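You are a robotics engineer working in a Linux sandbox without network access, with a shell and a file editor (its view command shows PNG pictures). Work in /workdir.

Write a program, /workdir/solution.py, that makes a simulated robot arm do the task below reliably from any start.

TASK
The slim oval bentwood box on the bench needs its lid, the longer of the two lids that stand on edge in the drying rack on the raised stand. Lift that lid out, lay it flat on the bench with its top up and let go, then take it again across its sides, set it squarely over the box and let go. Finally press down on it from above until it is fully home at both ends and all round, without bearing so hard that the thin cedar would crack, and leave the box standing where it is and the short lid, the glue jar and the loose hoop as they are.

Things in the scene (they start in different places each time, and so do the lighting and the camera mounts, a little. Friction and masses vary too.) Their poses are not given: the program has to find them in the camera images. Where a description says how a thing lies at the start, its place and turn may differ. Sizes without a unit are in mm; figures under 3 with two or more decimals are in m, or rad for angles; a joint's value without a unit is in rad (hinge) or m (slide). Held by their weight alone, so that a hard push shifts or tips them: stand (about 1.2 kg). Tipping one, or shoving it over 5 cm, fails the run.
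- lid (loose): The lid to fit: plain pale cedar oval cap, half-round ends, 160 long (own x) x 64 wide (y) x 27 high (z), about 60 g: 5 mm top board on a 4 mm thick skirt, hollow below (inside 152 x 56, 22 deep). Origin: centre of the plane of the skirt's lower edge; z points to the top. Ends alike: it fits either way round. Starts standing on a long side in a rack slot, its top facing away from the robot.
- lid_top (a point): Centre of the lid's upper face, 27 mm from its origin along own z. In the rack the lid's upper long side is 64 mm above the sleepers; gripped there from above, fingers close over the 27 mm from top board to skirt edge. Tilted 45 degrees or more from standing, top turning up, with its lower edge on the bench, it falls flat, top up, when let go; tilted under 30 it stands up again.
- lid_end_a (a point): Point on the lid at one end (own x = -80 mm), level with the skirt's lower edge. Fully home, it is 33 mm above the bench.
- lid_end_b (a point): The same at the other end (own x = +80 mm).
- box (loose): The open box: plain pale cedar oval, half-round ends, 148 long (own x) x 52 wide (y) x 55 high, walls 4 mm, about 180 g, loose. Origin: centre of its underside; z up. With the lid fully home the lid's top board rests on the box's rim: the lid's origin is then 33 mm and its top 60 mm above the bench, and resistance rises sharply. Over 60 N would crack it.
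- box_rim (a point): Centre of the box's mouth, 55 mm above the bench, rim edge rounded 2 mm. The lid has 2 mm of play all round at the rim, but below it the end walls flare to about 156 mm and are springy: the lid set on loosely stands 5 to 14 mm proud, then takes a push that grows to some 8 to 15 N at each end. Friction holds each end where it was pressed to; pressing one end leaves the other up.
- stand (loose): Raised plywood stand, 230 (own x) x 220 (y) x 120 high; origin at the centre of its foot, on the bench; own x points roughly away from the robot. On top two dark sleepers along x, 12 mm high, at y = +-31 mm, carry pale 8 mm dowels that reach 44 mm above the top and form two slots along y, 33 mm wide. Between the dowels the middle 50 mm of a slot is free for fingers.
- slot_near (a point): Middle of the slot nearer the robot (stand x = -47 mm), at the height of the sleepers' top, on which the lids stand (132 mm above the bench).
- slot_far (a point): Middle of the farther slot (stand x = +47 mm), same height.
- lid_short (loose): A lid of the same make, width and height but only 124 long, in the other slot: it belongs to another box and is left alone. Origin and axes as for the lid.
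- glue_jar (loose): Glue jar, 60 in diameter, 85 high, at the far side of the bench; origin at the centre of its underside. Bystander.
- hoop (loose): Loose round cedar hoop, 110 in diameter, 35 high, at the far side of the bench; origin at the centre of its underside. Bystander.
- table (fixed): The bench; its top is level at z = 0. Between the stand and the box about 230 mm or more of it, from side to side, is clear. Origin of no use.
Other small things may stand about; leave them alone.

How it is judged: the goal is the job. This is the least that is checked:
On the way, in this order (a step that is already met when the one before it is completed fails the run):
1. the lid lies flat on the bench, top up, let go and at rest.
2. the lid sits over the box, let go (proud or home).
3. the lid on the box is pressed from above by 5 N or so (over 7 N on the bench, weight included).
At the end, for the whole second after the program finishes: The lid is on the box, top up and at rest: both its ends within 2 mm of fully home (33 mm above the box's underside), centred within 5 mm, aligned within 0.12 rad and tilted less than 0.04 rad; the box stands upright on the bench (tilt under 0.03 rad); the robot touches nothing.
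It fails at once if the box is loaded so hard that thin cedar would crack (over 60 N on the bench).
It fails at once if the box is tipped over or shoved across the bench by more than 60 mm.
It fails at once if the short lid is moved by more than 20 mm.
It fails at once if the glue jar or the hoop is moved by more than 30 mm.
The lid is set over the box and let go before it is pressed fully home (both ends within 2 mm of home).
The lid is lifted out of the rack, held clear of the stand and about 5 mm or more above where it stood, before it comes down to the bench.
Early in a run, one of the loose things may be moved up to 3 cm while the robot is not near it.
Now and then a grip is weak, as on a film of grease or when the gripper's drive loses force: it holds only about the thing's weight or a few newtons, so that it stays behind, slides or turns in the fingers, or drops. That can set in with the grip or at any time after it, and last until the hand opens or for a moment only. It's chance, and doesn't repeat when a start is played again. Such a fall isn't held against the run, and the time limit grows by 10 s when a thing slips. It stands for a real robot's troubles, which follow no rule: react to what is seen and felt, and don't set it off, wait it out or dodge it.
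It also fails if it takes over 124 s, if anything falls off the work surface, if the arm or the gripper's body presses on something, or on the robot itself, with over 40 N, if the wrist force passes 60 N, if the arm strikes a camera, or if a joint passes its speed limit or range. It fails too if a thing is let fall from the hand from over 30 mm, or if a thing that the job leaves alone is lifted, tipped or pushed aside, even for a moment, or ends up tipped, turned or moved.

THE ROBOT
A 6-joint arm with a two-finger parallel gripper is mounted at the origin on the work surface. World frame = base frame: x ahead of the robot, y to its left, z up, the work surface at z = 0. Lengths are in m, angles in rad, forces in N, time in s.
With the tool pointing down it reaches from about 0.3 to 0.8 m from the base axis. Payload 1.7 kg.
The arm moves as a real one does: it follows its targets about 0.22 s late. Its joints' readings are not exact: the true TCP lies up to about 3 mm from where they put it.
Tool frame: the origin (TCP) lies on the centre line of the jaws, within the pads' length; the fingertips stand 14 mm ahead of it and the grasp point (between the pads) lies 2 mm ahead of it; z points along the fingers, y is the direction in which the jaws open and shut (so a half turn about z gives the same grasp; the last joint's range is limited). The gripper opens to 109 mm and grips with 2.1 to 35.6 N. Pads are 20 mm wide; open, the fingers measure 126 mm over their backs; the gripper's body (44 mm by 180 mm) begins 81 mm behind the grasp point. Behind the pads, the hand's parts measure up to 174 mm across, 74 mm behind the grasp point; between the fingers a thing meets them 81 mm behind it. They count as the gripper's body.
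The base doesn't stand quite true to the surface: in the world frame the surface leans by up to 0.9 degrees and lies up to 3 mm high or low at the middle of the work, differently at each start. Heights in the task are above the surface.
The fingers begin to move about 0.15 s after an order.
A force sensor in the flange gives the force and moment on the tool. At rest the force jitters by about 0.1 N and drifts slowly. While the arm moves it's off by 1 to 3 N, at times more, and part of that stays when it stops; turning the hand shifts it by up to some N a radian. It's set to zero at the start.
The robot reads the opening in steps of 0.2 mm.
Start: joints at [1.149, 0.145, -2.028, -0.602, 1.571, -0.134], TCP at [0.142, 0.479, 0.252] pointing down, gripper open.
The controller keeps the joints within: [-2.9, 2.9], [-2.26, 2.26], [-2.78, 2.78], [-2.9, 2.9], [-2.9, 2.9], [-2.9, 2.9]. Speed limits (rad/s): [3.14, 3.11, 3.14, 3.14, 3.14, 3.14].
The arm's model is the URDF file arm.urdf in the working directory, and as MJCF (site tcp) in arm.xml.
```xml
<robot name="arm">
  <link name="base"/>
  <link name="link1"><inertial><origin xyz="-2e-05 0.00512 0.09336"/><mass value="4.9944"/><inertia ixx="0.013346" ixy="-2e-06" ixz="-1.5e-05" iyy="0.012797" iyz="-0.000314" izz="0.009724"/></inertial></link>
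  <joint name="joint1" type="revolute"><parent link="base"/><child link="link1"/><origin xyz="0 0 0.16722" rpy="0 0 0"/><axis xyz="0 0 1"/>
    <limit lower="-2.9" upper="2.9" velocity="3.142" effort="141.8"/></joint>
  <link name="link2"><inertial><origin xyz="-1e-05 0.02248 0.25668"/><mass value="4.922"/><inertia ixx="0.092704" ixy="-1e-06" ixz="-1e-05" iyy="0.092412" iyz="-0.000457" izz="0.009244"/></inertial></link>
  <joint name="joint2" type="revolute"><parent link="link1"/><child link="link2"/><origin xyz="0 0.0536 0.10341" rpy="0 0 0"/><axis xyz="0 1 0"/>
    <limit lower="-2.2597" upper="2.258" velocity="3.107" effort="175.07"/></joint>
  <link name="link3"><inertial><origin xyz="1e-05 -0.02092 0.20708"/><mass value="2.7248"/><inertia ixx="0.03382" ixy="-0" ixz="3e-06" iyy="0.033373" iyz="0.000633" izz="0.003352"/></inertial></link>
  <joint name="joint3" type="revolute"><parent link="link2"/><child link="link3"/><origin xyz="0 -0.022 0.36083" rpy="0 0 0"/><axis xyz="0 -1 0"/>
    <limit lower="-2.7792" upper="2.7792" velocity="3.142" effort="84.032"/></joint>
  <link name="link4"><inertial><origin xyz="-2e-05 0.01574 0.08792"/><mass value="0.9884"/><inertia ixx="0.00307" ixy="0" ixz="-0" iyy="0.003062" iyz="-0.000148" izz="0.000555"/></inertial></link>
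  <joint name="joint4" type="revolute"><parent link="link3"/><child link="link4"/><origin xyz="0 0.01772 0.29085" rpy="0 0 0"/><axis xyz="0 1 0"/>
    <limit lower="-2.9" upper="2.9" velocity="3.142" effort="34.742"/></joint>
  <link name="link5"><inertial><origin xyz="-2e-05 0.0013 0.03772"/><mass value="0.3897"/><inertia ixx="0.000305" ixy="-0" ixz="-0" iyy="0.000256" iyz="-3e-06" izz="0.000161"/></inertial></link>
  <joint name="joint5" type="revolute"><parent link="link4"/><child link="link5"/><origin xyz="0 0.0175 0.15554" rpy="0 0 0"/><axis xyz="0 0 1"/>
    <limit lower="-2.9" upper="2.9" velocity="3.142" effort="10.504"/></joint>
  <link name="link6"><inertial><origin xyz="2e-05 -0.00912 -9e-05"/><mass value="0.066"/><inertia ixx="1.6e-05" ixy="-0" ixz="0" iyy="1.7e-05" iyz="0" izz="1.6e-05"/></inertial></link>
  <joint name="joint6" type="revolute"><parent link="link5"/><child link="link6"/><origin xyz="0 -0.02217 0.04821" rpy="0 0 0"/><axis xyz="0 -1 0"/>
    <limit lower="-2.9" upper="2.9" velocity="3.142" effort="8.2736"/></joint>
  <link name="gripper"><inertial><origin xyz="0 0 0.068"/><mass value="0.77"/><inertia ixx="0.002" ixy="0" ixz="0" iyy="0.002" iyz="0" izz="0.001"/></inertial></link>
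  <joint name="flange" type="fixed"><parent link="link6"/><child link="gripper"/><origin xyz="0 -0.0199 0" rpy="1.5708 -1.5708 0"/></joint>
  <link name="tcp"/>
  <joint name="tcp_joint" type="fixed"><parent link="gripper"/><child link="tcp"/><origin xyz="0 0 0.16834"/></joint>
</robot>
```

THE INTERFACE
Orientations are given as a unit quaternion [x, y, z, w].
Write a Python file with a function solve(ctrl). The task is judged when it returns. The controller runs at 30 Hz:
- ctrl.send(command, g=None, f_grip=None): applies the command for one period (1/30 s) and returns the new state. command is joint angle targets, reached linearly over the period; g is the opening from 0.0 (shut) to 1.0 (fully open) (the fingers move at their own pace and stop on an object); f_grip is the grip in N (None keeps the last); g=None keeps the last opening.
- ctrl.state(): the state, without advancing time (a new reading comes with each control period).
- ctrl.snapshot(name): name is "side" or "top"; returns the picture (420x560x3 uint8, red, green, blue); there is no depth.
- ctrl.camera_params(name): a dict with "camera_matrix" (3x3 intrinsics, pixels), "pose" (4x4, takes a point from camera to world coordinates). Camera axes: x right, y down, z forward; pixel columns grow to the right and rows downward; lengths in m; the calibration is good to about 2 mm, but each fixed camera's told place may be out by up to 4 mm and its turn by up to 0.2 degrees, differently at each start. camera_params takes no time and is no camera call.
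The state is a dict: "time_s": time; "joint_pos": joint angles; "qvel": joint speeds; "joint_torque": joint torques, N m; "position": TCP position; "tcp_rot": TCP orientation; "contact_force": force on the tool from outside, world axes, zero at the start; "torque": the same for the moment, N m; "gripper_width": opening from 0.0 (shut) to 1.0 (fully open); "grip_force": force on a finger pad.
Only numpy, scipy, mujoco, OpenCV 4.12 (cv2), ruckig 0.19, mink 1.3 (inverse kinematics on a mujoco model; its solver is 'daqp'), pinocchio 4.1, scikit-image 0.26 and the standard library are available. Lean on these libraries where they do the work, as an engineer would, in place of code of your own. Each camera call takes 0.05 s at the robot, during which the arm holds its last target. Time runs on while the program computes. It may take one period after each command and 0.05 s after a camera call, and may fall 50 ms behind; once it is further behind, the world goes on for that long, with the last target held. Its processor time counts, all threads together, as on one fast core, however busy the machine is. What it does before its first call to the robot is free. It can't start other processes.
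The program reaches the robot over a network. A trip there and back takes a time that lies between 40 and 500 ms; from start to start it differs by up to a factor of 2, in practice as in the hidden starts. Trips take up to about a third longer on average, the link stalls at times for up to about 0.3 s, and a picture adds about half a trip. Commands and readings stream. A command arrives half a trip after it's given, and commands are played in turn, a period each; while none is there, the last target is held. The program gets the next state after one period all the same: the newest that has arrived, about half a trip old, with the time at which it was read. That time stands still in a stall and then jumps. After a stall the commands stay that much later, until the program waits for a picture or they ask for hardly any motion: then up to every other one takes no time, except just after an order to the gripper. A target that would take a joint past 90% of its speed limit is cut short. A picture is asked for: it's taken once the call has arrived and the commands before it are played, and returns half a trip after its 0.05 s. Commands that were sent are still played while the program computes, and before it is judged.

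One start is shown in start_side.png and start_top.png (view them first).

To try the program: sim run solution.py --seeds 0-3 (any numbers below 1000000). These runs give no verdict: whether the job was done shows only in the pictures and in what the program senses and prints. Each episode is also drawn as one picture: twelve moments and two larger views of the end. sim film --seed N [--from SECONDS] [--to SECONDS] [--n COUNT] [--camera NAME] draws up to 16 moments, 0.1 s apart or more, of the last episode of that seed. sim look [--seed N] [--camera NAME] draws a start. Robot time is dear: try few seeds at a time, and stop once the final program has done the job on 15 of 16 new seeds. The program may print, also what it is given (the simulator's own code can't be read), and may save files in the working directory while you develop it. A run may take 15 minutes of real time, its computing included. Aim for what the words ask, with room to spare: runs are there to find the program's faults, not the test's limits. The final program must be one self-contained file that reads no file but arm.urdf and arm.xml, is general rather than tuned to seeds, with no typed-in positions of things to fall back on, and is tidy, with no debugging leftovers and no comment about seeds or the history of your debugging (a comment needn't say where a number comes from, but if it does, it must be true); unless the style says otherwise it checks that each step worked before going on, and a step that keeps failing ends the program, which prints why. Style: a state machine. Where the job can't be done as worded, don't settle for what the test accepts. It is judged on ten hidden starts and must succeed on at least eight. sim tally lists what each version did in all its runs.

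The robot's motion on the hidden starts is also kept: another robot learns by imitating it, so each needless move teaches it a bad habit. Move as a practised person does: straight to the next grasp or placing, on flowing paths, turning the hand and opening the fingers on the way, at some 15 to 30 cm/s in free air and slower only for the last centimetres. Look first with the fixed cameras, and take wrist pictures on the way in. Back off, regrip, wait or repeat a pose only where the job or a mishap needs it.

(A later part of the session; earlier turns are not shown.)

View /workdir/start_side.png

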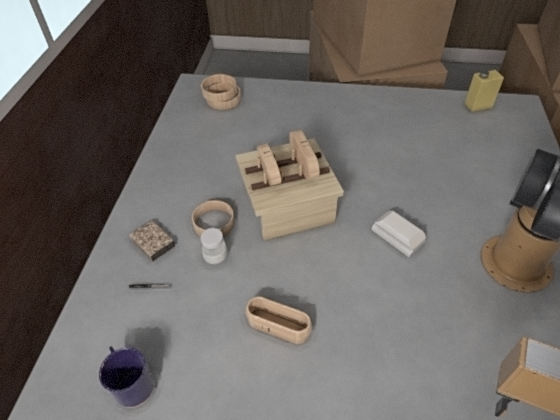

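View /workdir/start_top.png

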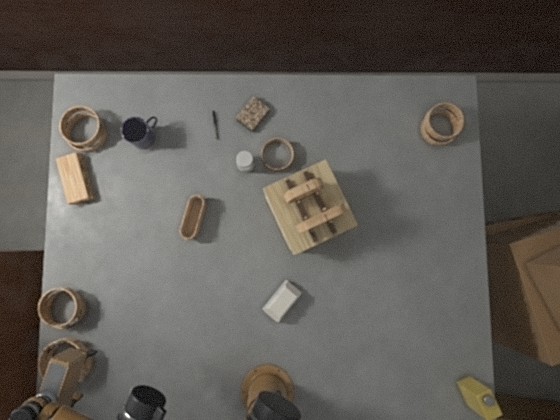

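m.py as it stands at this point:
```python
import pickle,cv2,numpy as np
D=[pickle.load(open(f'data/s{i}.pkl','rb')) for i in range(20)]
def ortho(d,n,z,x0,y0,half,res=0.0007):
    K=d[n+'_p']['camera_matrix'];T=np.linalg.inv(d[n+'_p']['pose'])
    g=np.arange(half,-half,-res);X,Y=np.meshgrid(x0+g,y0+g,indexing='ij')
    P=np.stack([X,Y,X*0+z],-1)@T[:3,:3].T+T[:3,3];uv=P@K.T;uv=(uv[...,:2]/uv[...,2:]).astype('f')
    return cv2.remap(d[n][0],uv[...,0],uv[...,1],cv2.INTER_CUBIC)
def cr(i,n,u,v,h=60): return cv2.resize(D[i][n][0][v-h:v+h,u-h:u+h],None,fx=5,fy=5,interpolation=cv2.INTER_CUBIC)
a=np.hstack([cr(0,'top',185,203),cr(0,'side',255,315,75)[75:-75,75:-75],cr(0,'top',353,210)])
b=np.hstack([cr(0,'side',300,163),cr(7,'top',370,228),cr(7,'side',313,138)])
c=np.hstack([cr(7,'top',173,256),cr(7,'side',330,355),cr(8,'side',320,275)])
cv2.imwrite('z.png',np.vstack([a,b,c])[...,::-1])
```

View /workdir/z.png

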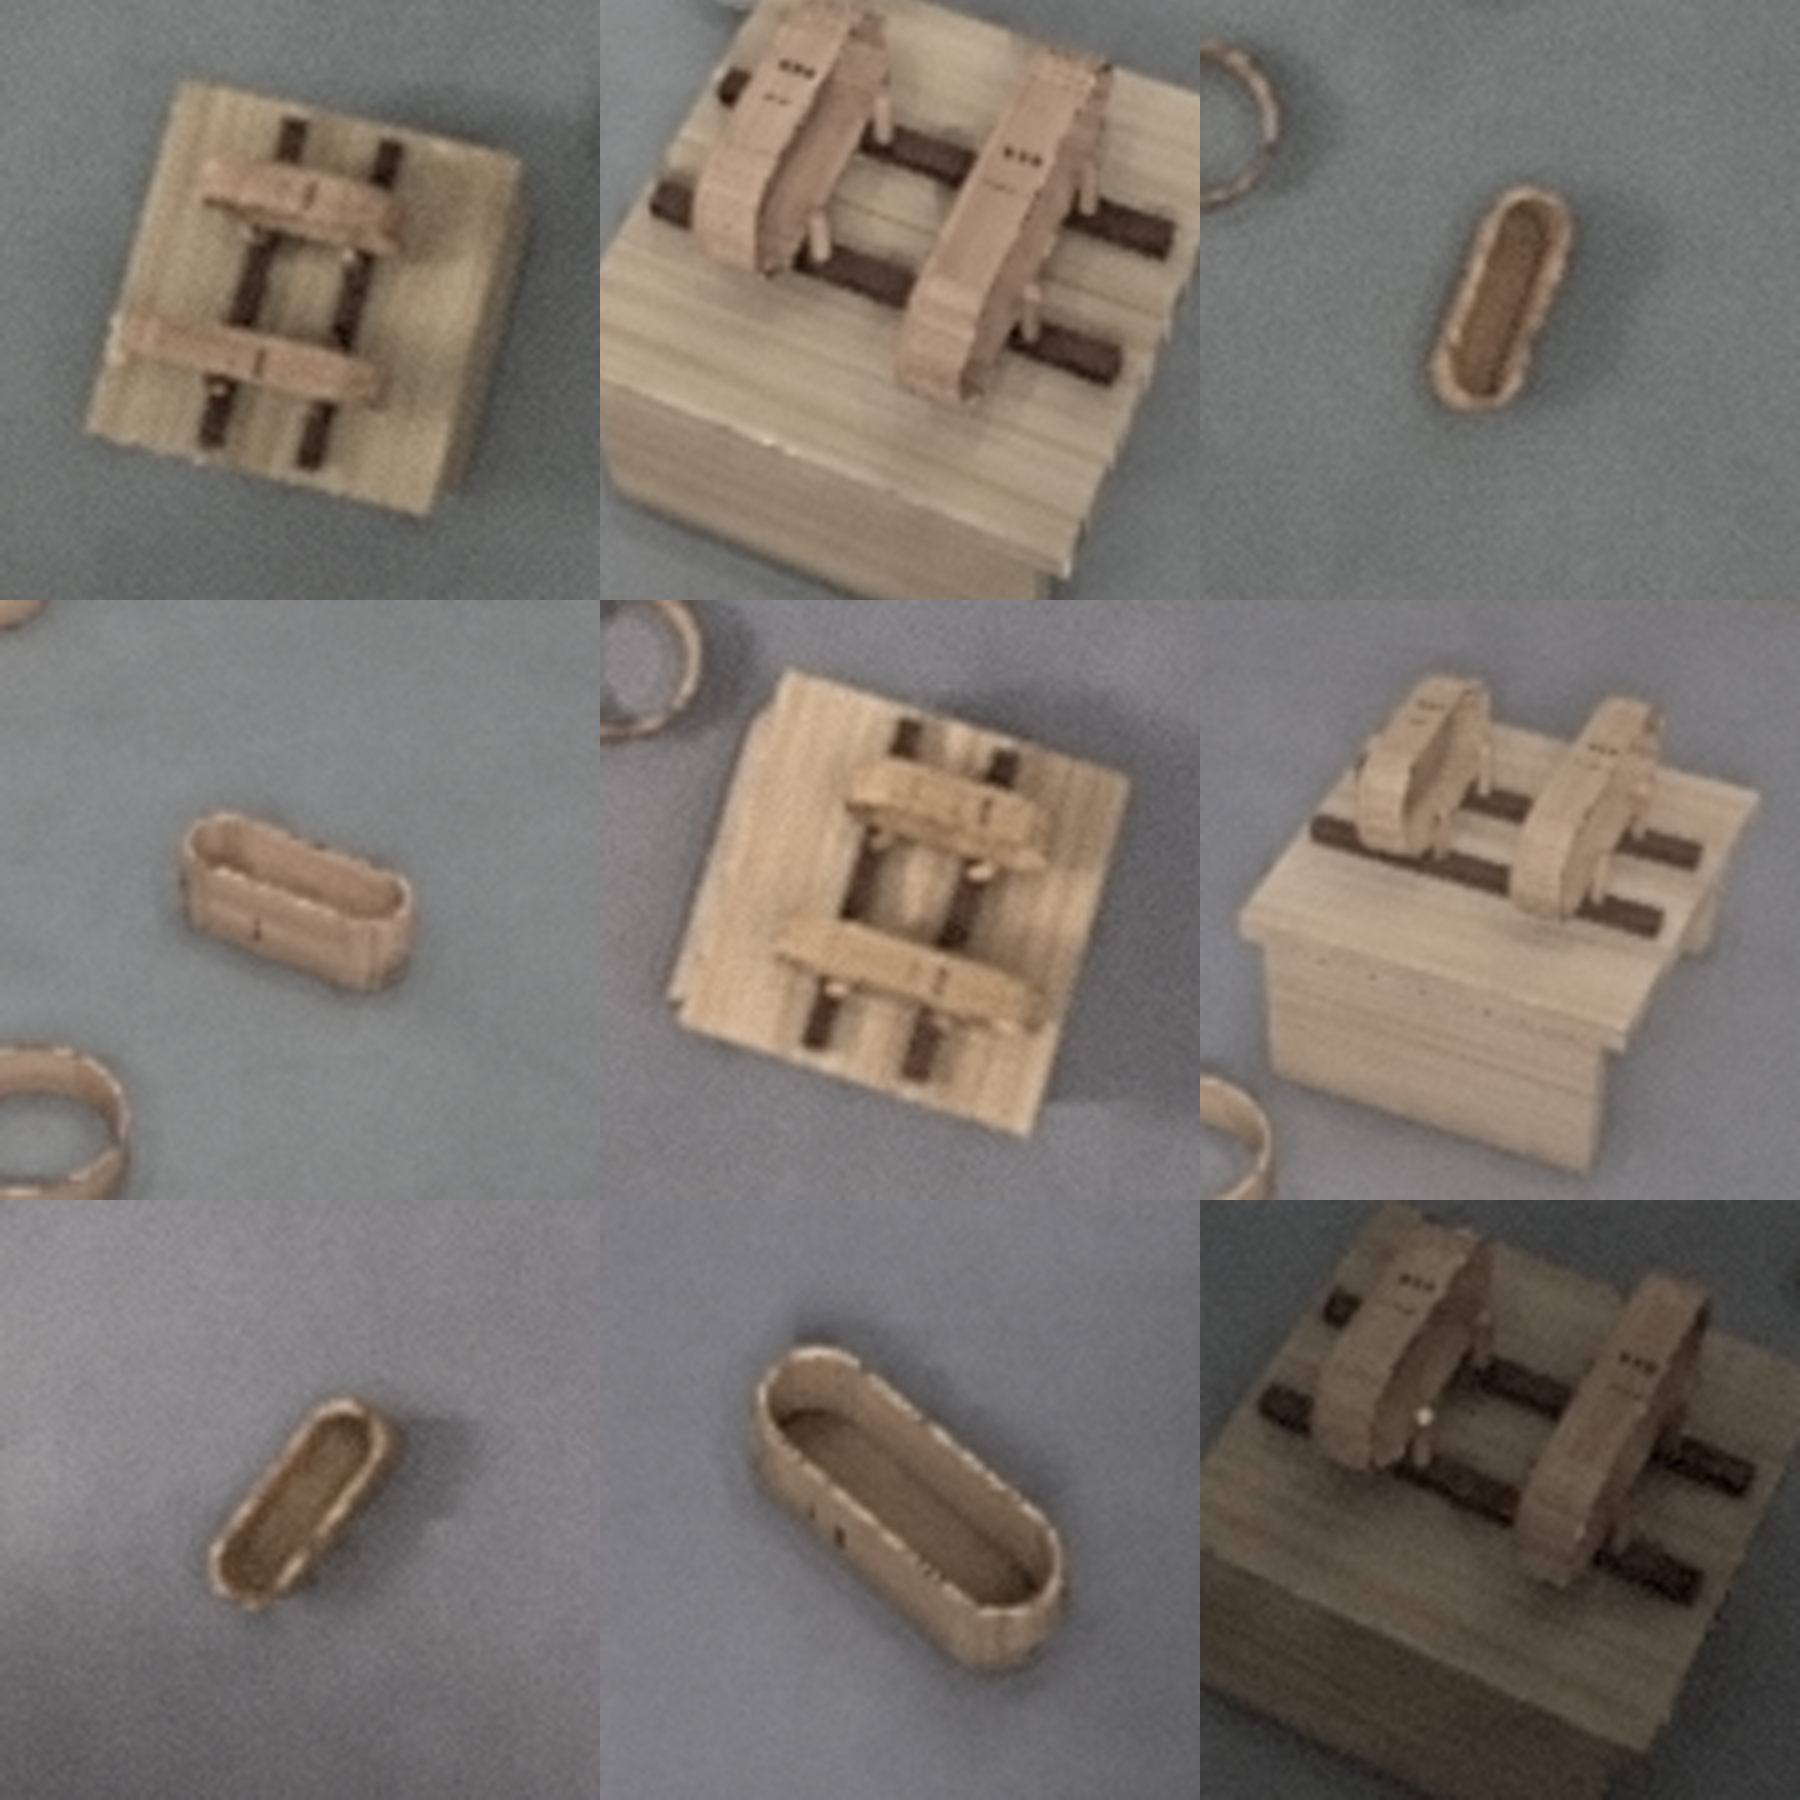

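```bash
cd /workdir; cat > m.py <<'E'
import pickle,cv2,numpy as np
D=[pickle.load(open(f'data/s{i}.pkl','rb')) for i in range(20)]
rows=[]
for i,n in((0,'top'),(8,'side'),(7,'top')):
    im=D[i][n][0].astype('f');b=np.median(im[100:330,130:430].reshape(-1,3),0);print(b)
    im=im/b
    C=im[...,0]-im[...,2];N=C/(im[...,0]+im[...,2]+.1);A=(im[...,0]-im[...,1])/(im.sum(2)+.1)
    rows.append(np.hstack([np.clip(C*400+50,0,255),np.clip(N*700+50,0,255),np.clip(A*1800+50,0,255)]))
cv2.imwrite('z.png',np.vstack(rows))
E
python m.py
```

View /workdir/z.png

```text
[113. 115. 112.]
[72. 72. 71.]
[131. 128. 129.]
[ WARN:0@0.069] global loadsave.cpp:1063 imwrite_ Unsupported depth image for selected encoder is fallbacked to CV_8U.
```

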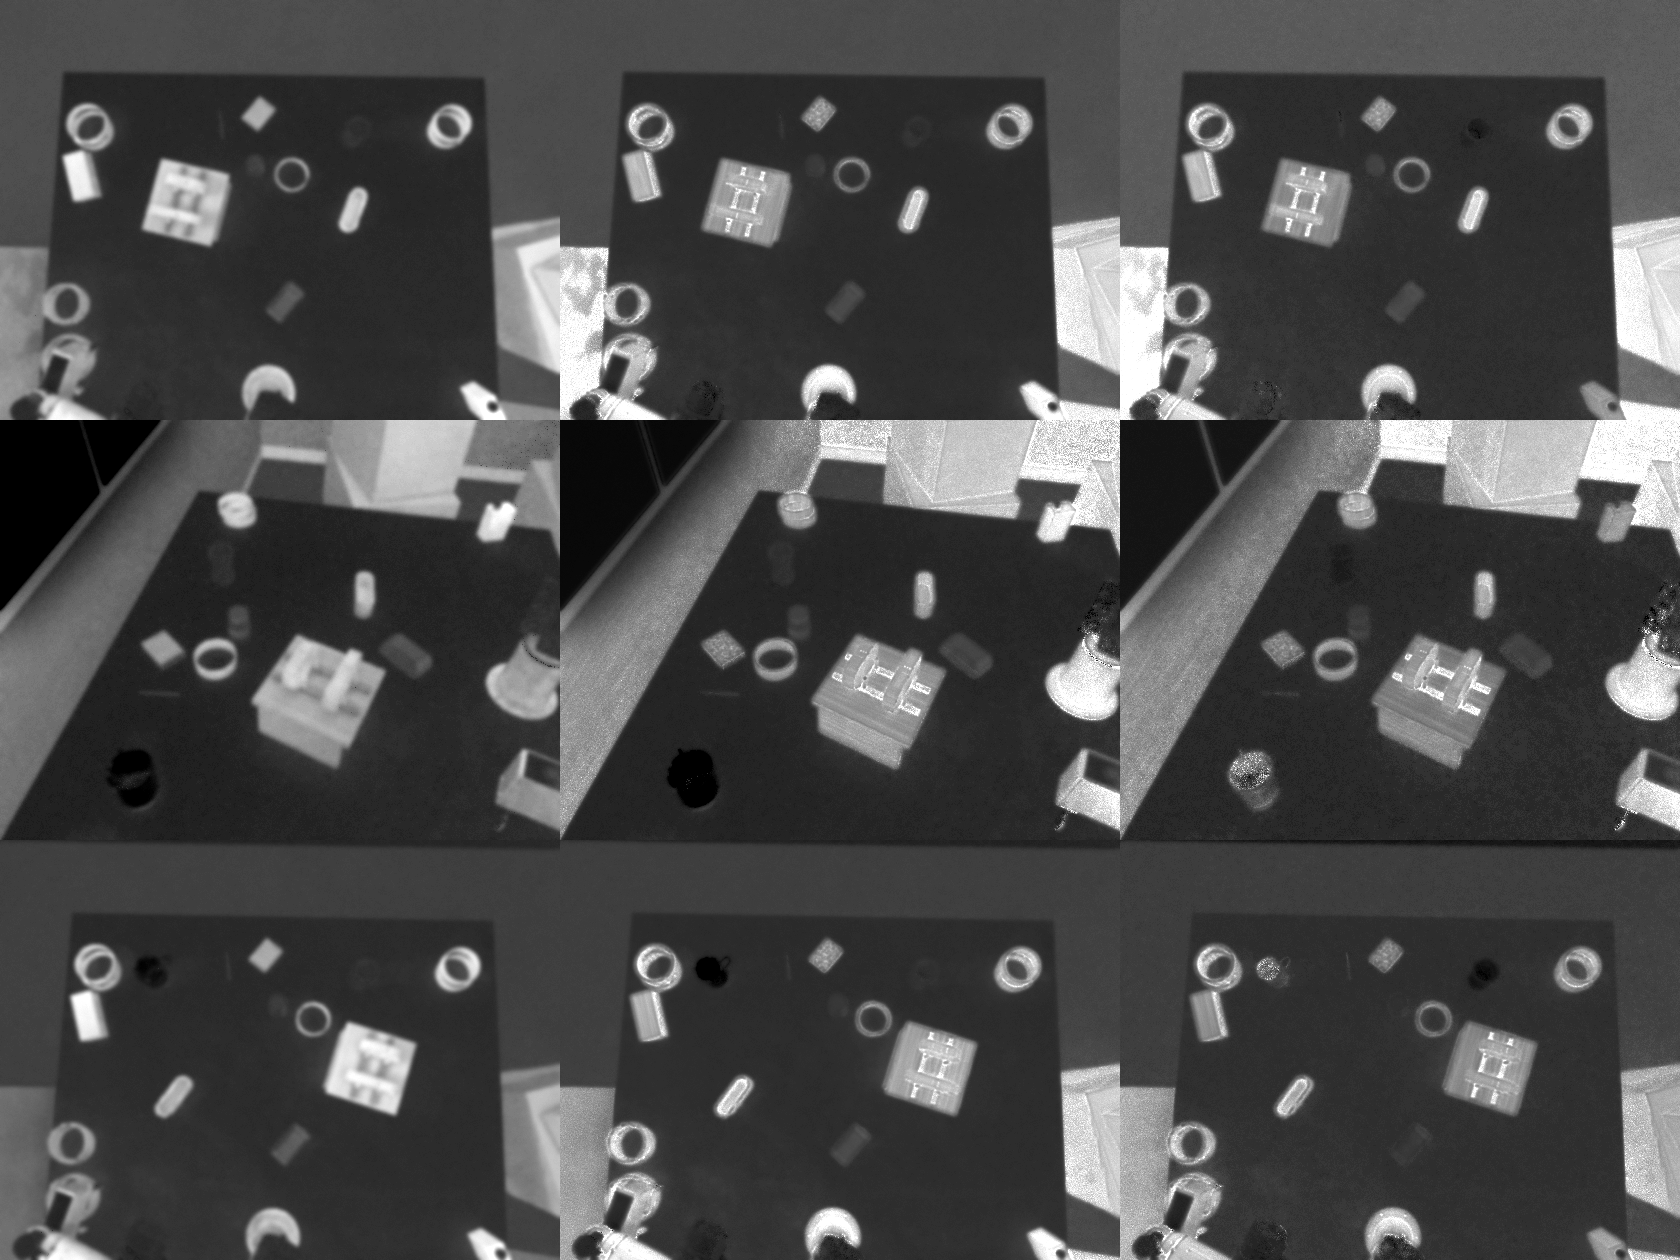

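```bash
cd /workdir; cat > vis.py <<'E'
import cv2
import numpy as np
from scipy.spatial.transform import Rotation
cv2.setNumThreads(1)

LID_L, SHORT_L, LID_W, LID_H = 0.160, 0.124, 0.064, 0.027
BOX_L, BOX_W, BOX_H = 0.148, 0.052, 0.055
STAND_X, STAND_Y, STAND_H = 0.230, 0.220, 0.120
SLOT_X, SLEEPER_Y, SLEEPER_TOP = 0.047, 0.031, 0.132

def rot(axis, angle):
    return Rotation.from_euler(axis, angle).as_matrix()

def frame(p, R=np.eye(3)):
    T = np.eye(4)
    T[:3, :3], T[:3, 3] = R, p
    return T

def planar(x, y, yaw, z=0.0):
    return frame([x, y, z], rot("z", yaw))

def apply(T, pts):
    return pts @ T[:3, :3].T + T[:3, 3]

def yaw_of(T):
    return np.arctan2(T[1, 0], T[0, 0])

def wrap(a, period=2 * np.pi):
    return (a + period / 2) % period - period / 2

def oval(length, width, z, n=13):
    a = np.linspace(-np.pi / 2, np.pi / 2, n)
    end = np.c_[(length - width) / 2 + width / 2 * np.cos(a), width / 2 * np.sin(a), np.full(n, z)]
    return np.vstack([end, end * [-1, -1, 1]])

def block(x, y, z):
    return np.array([[a, b, c] for a in x for b in y for c in z], float)

def lid_solid(length):
    return np.vstack([oval(length, LID_W, 0), oval(length, LID_W, LID_H)])

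LID = lid_solid(LID_L)
BOX = np.vstack([oval(BOX_L, BOX_W, 0), oval(0.156, BOX_W, 0.033), oval(BOX_L, BOX_W, BOX_H - 0.001)])
PLATE = block([-STAND_X / 2, STAND_X / 2], [-STAND_Y / 2, STAND_Y / 2], [STAND_H - 0.012, STAND_H])

class View:
    def __init__(self, image, params):
        self.K, self.pose = params["camera_matrix"], params["pose"]
        self.P = self.K @ np.linalg.inv(self.pose)[:3]
        self.eye = self.pose[:3, 3]
        rgb = image.astype(np.float32)
        h, w = rgb.shape[:2]
        rgb /= np.median(rgb[h // 4:3 * h // 4:4, w // 4:3 * w // 4:4].reshape(-1, 3), axis=0)
        self.luma = rgb @ np.float32([0.3, 0.59, 0.11])
        self.warm = rgb[..., 0] - rgb[..., 2]
        self.pink = rgb[..., 0] - rgb[..., 1]
        self.wood = (self.warm / (cv2.GaussianBlur(self.luma, (0, 0), 1.5) + 0.3) > 0.13).astype(np.float32)
        self.hidden = np.zeros((h, w), np.float32)

    def project(self, pts):
        uv = pts @ self.P[:, :3].T + self.P[:, 3]
        return uv[..., :2] / uv[..., 2:]

    def plan(self, channel, z):
        return sample(channel, self.project(np.dstack([GRID, np.full(GRID.shape[:2], z)])))

def sample(channel, uv):
    uv = np.asarray(uv, np.float32)
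    flat = uv.reshape(-1, uv.shape[-2], 2)
    return cv2.remap(channel, flat, None, cv2.INTER_LINEAR).reshape(uv.shape[:-1])

CELL = 0.004
GRID = np.dstack(np.meshgrid(np.arange(0.15, 0.9, CELL), np.arange(-0.55, 0.55, CELL), indexing="ij"))

def outline(view, pts, step=1.5):
    """Points along the silhouette of a convex solid, with their outward image normals."""
    uv = view.project(pts)
    ring = cv2.convexHull(uv.astype(np.float32), returnPoints=False)[:, 0]
    ring = np.r_[ring, ring[0]]
    seg = np.diff(uv[ring], axis=0)
    size = np.linalg.norm(seg, axis=1) + 1e-9
    s = np.r_[0, np.cumsum(size)]
    at = np.arange(step / 2, s[-1], step)
    i = np.searchsorted(s, at) - 1
    t = ((at - s[i]) / size[i])[:, None]
    return pts[ring[i]] * (1 - t) + pts[ring[i + 1]] * t, seg[i, ::-1] * [1, -1] / size[i, None]

def wood_edges(view, uv, normal, reach):
    """Offset along each normal to the step from wood to bench, and whether there is one."""
    r = np.arange(-reach - 3, reach + 3.01, 0.5)
    rays = uv[:, None] + normal[:, None] * r[:, None]
    c = sample(view.warm, rays)
    drop = c[:, :-4] - c[:, 4:]
    k = np.argmax(drop[:, 4:-4] * (1 - 0.3 * (r[6:-6] / reach) ** 2), axis=1) + 4
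    n = np.arange(len(uv))
    a, b, d = drop[n, k - 2], drop[n, k], drop[n, k + 2]
    offset = r[k + 2] + np.clip(0.5 * (a - d) / np.minimum(a - 2 * b + d, -1e-6), -1, 1)
    inside, outside = c[n, k - 4 + 1], c[n, k + 8 - 1]
    ok = (b > 0.03) & (outside < 0.4 * inside) & (b >= a) & (b >= d)
    return offset, ok & (sample(view.hidden, rays).max(axis=1) < 0.1)

def moved(T, d):
    return frame(T[:3, 3] + d[:3], Rotation.from_rotvec(d[3:6]).as_matrix() @ T[:3, :3])

ON_BENCH = (0.05, 0.05, 1e-5, 1e-5, 1e-5, 0.5)

def fit(solid, guesses, sigma=ON_BENCH, reaches=(6, 4, 3, 2, 2), swell=1e-4):
    d = np.zeros(7)
    prior = np.diag(1 / np.r_[sigma, swell] ** 2)
    for reach in reaches:
        H, g, count, total = prior.copy(), -prior @ d, 0, 0
        res=[]
        for view, guess in guesses:
            T = moved(guess, d)
            pts, normal = outline(view, apply(T, solid))
            uv = view.project(pts)
            e, ok = wood_edges(view, uv, normal, reach)
            e = e - d[6]
            depth = pts @ view.P[2, :3] + view.P[2, 3]
            J = (normal @ view.P[:2, :3] - (normal * uv).sum(1)[:, None] * view.P[2, :3]) / depth[:, None]
            J = np.c_[J, np.cross(pts - T[:3, 3], J), np.ones(len(e))]
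            w = ok / (1 + (e / (0.25 * reach)) ** 2)
            H += J.T * w @ J
            g += J.T * w @ e
            count += (ok & (abs(e) < 0.8)).sum()
            total += (sample(view.hidden, uv) < 0.1).sum()
            res.append((uv,normal,e,ok))
        d += np.linalg.solve(H, g)
    return d, count / max(total, 1), np.linalg.inv(H), res

def find_stand(top):
    wood = cv2.morphologyEx(top.plan(top.wood, STAND_H), cv2.MORPH_CLOSE, np.ones((3, 3)))
    depth = cv2.distanceTransform((wood > 0.5).astype(np.uint8), cv2.DIST_L2, 5)
    x, y = GRID[depth > 0.93 * depth.max()].mean(axis=0)
    rail = np.array([[a, b, SLEEPER_TOP] for a in np.linspace(-0.09, 0.09, 31) for b in (-SLEEPER_Y, SLEEPER_Y)])
    best = max(((-sample(top.luma, top.project(apply(planar(x,y,a), rail+[0,dy,0]))).mean(), a) for a in np.arange(-1.2, 1.2, 0.06) for dy in (-.008,0,.008)))
    return planar(x, y, best[1])

def find_ovals(top, z, length, width):
    mask = (top.plan(top.wood, z) > 0.5).astype(np.uint8)
    out = []
    for c in cv2.findContours(mask, cv2.RETR_EXTERNAL, cv2.CHAIN_APPROX_NONE)[0]:
        pts = GRID[c[:, 0, 1], c[:, 0, 0]].astype(np.float32)
        (x, y), (a, b), deg = cv2.minAreaRect(pts)
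        yaw = np.radians(deg) + (np.pi / 2 if b > a else 0)
        if abs(max(a, b) - length) < 0.03 and abs(min(a, b) - width) < 0.03:
            out.append(planar(x, y, wrap(yaw, np.pi)))
    return out
E
cat > t1.py <<'E'
import pickle,time
from vis import *
D=[pickle.load(open(f'data/s{i}.pkl','rb')) for i in range(20)]
np.set_printoptions(precision=1,suppress=True,linewidth=200)
acc=[];tiles=[]
for i,d in enumerate(D):
    t=time.time()
    V={n:View(d[n][0],d[n+'_p']) for n in('top','side')}
    S=find_stand(V['top']);B=find_ovals(V['top'],.04,.155,.06)
    o=[i,len(B)]
    for solid,G in((PLATE,S),(BOX,B[0])):
        for n in V:
            dd,q,C,res=fit(solid,[(V[n],G)],swell=1);T=moved(G,dd)
            o+=[np.array([T[0,3]*1e3,T[1,3]*1e3,np.degrees(yaw_of(T)),dd[6]*10,q*100])]
            if n=='top':G=T
            if solid is PLATE and n=='top':
                g=np.arange(-.14,.14,.0005);X,Y=np.meshgrid(g,g,indexing='ij')
                acc.append(sample(V[n].luma,V[n].project(apply(T,np.dstack([X,Y,X*0+.132])))))
            if solid is BOX and i<12:
                uv,nn,e,ok=res[0];c=uv.mean(0).astype(int);im=cv2.resize(cv2.getRectSubPix(d[n][0],(75,75),tuple(map(float,c))),None,fx=4,fy=4,interpolation=cv2.INTER_CUBIC)
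                for p,m,ee,k in zip(uv,nn,e,ok):
                    a=((p-c+37.5)*4).astype(int);cv2.line(im,tuple(a),tuple((a+m*ee*20*k).astype(int)),(0,255,0) if k else (255,0,0))
                tiles.append(im)
    print(*o,round(time.time()-t,2))
cv2.imwrite('a.png',np.clip(np.mean(acc,0)*150,0,255).astype('u1'))
cv2.imwrite('z.png',np.vstack([np.hstack(tiles[k*6:k*6+6]) for k in range(4)])[...,::-1])
E
python t1.py
```

View /workdir/z.png

View /workdir/a.png

```text
0 1 [607.5 266.6 -12.9   3.1  73.4] [605.8 265.1 -12.6  -1.4  72.5] [ 596.2 -273.9  -19.7    2.1   98.7] [ 595.8 -269.3  -19.9   -2.4   95.5] 0.06
1 1 [489.5 183.6 -17.8   3.3  86. ] [490.9 180.9 -17.4   0.7  65.9] [ 488.1 -207.2   40.9    0.5   96.1] [ 488.8 -212.2   41.3   -1.8   96.7] 0.04
2 1 [469.7 371.3   3.7   5.1  58.7] [471.7 371.5   3.9   2.3  71.5] [ 591.4 -241.3   25.5    4.8   84.6] [ 592.7 -237.1   25.3   -1.8   97.8] 0.03
3 1 [ 417.2 -251.1  -21.9    0.7   70.8] [ 419.4 -241.5  -22.3   -2.1   52.7] [546.7 307.2  -1.7  -4.4  86.8] [549.3 309.4  -1.9  -0.   99.2] 0.03
4 1 [485.2 354.2  -0.7   0.8  76.9] [485.2 353.1  -0.2  -0.4  73.8] [ 614.5 -264.3  -49.2    2.4  100. ] [ 616.8 -267.1  -49.6   -1.8  100. ] 0.03
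5 1 [ 544.9 -304.4  -30.7    0.8   80.3] [ 548.  -301.1  -29.9   -2.9   36.9] [560.  206.7 -62.8  -0.3  97.3] [560.8 204.4 -62.9  -0.1  91.7] 0.03
6 1 [536.5 249.1  12.1   4.1  83.3] [536.5 252.1  12.    4.   60.2] [ 525.2 -265.9   68.8    2.9   89.6] [ 523.  -266.1   68.6   -0.3   98.8] 0.03
7 1 [ 540.4 -289.9  -16.5    0.9   78.3] [ 543.1 -285.1  -16.8   -1.8   51.1] [434.6 336.1 -34.3  -1.   98.7] [436.5 333.8 -34.9   0.4  97.6] 0.03
8 1 [499.6 160.6 -18.1   2.   95.3] [499.3 158.7 -17.9   0.1  64.3] [ 412.6 -257.3  -84.3   -1.1   97.4] [ 412.8 -262.6  -86.3   -2.5   76.9] 0.03
9 1 [ 539.  -247.2   14.3    5.2   52. ] [ 536.1 -238.2   14.7    2.    50.8] [625.6 223.  -50.6  -2.3  96.1] [620.4 228.1 -50.8   0.5  69.7] 0.03
10 1 [446.5 172.3  25.9   2.8  93.3] [450.9 173.1  26.3   1.9  66.3] [ 597.  -338.3  -71.8    1.5   98.7] [ 602.4 -336.3  -71.9   -3.5   87.8] 0.03
11 1 [481.5 239.7 -36.3   0.2  94.8] [490.3 244.1 -36.1  -2.3  63.9] [ 582.3 -275.4  -78.     1.5   92. ] [ 593.3 -275.9  -77.4   -0.4   91. ] 0.03
12 1 [ 573.7 -179.6    5.5    3.9   88.2] [ 577.5 -187.1    6.     3.4   53.8] [443.  155.2 -30.2   1.9 100. ] [445.2 150.6 -30.4  -1.2  95.5] 0.03
13 1 [ 582.4 -174.4   -9.8    2.9   95.8] [ 576.2 -177.2   -9.3   -0.7   59.4] [503.3 193.3 -35.9   1.4 100. ] [497.  185.6 -36.   -1.   96.4] 0.03
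14 1 [ 624.9 -166.5   10.9    2.9   70.6] [ 628.1 -167.7   11.5    2.8   52.1] [604.6 185.2  51.6  -1.4  89.3] [607.9 183.7  50.9  -3.7  80.2] 0.03
15 1 [478.2 271.5 -18.4   2.9  85.1] [478.5 272.8 -18.5  -0.6  68.1] [ 487.6 -269.4  -75.     4.3   94.7] [ 487.4 -264.9  -75.7   -1.3   85. ] 0.03
16 1 [ 620.9 -170.3   44.7    3.7   75.9] [ 627.5 -172.4   44.     4.3   31.2] [568.1 188.8 -86.6   0.9  96.1] [574.  186.9 -87.3  -0.9  94.4] 0.03
17 1 [459.8 371.8  18.6   3.   77.9] [463.6 365.6  18.6   3.4  63.5] [ 495.  -247.2  -43.8    1.3   98.7] [ 499.6 -249.9  -44.2   -2.3   96.6] 0.03
18 1 [ 492.3 -149.2    5.7    2.7   94.4] [ 491.5 -145.     5.7    1.4   57.6] [667.9 226.  -88.3  -1.1  96.1] [667.3 226.8 -89.4  -3.5  75. ] 0.03
19 1 [ 432.  -300.4    4.     0.1   75.6] [ 433.5 -302.2    3.6    0.2   59.2] [517.5 326.4  35.6  -3.2  96.1] [520.8 318.   36.6   0.3 100. ] 0.03
```

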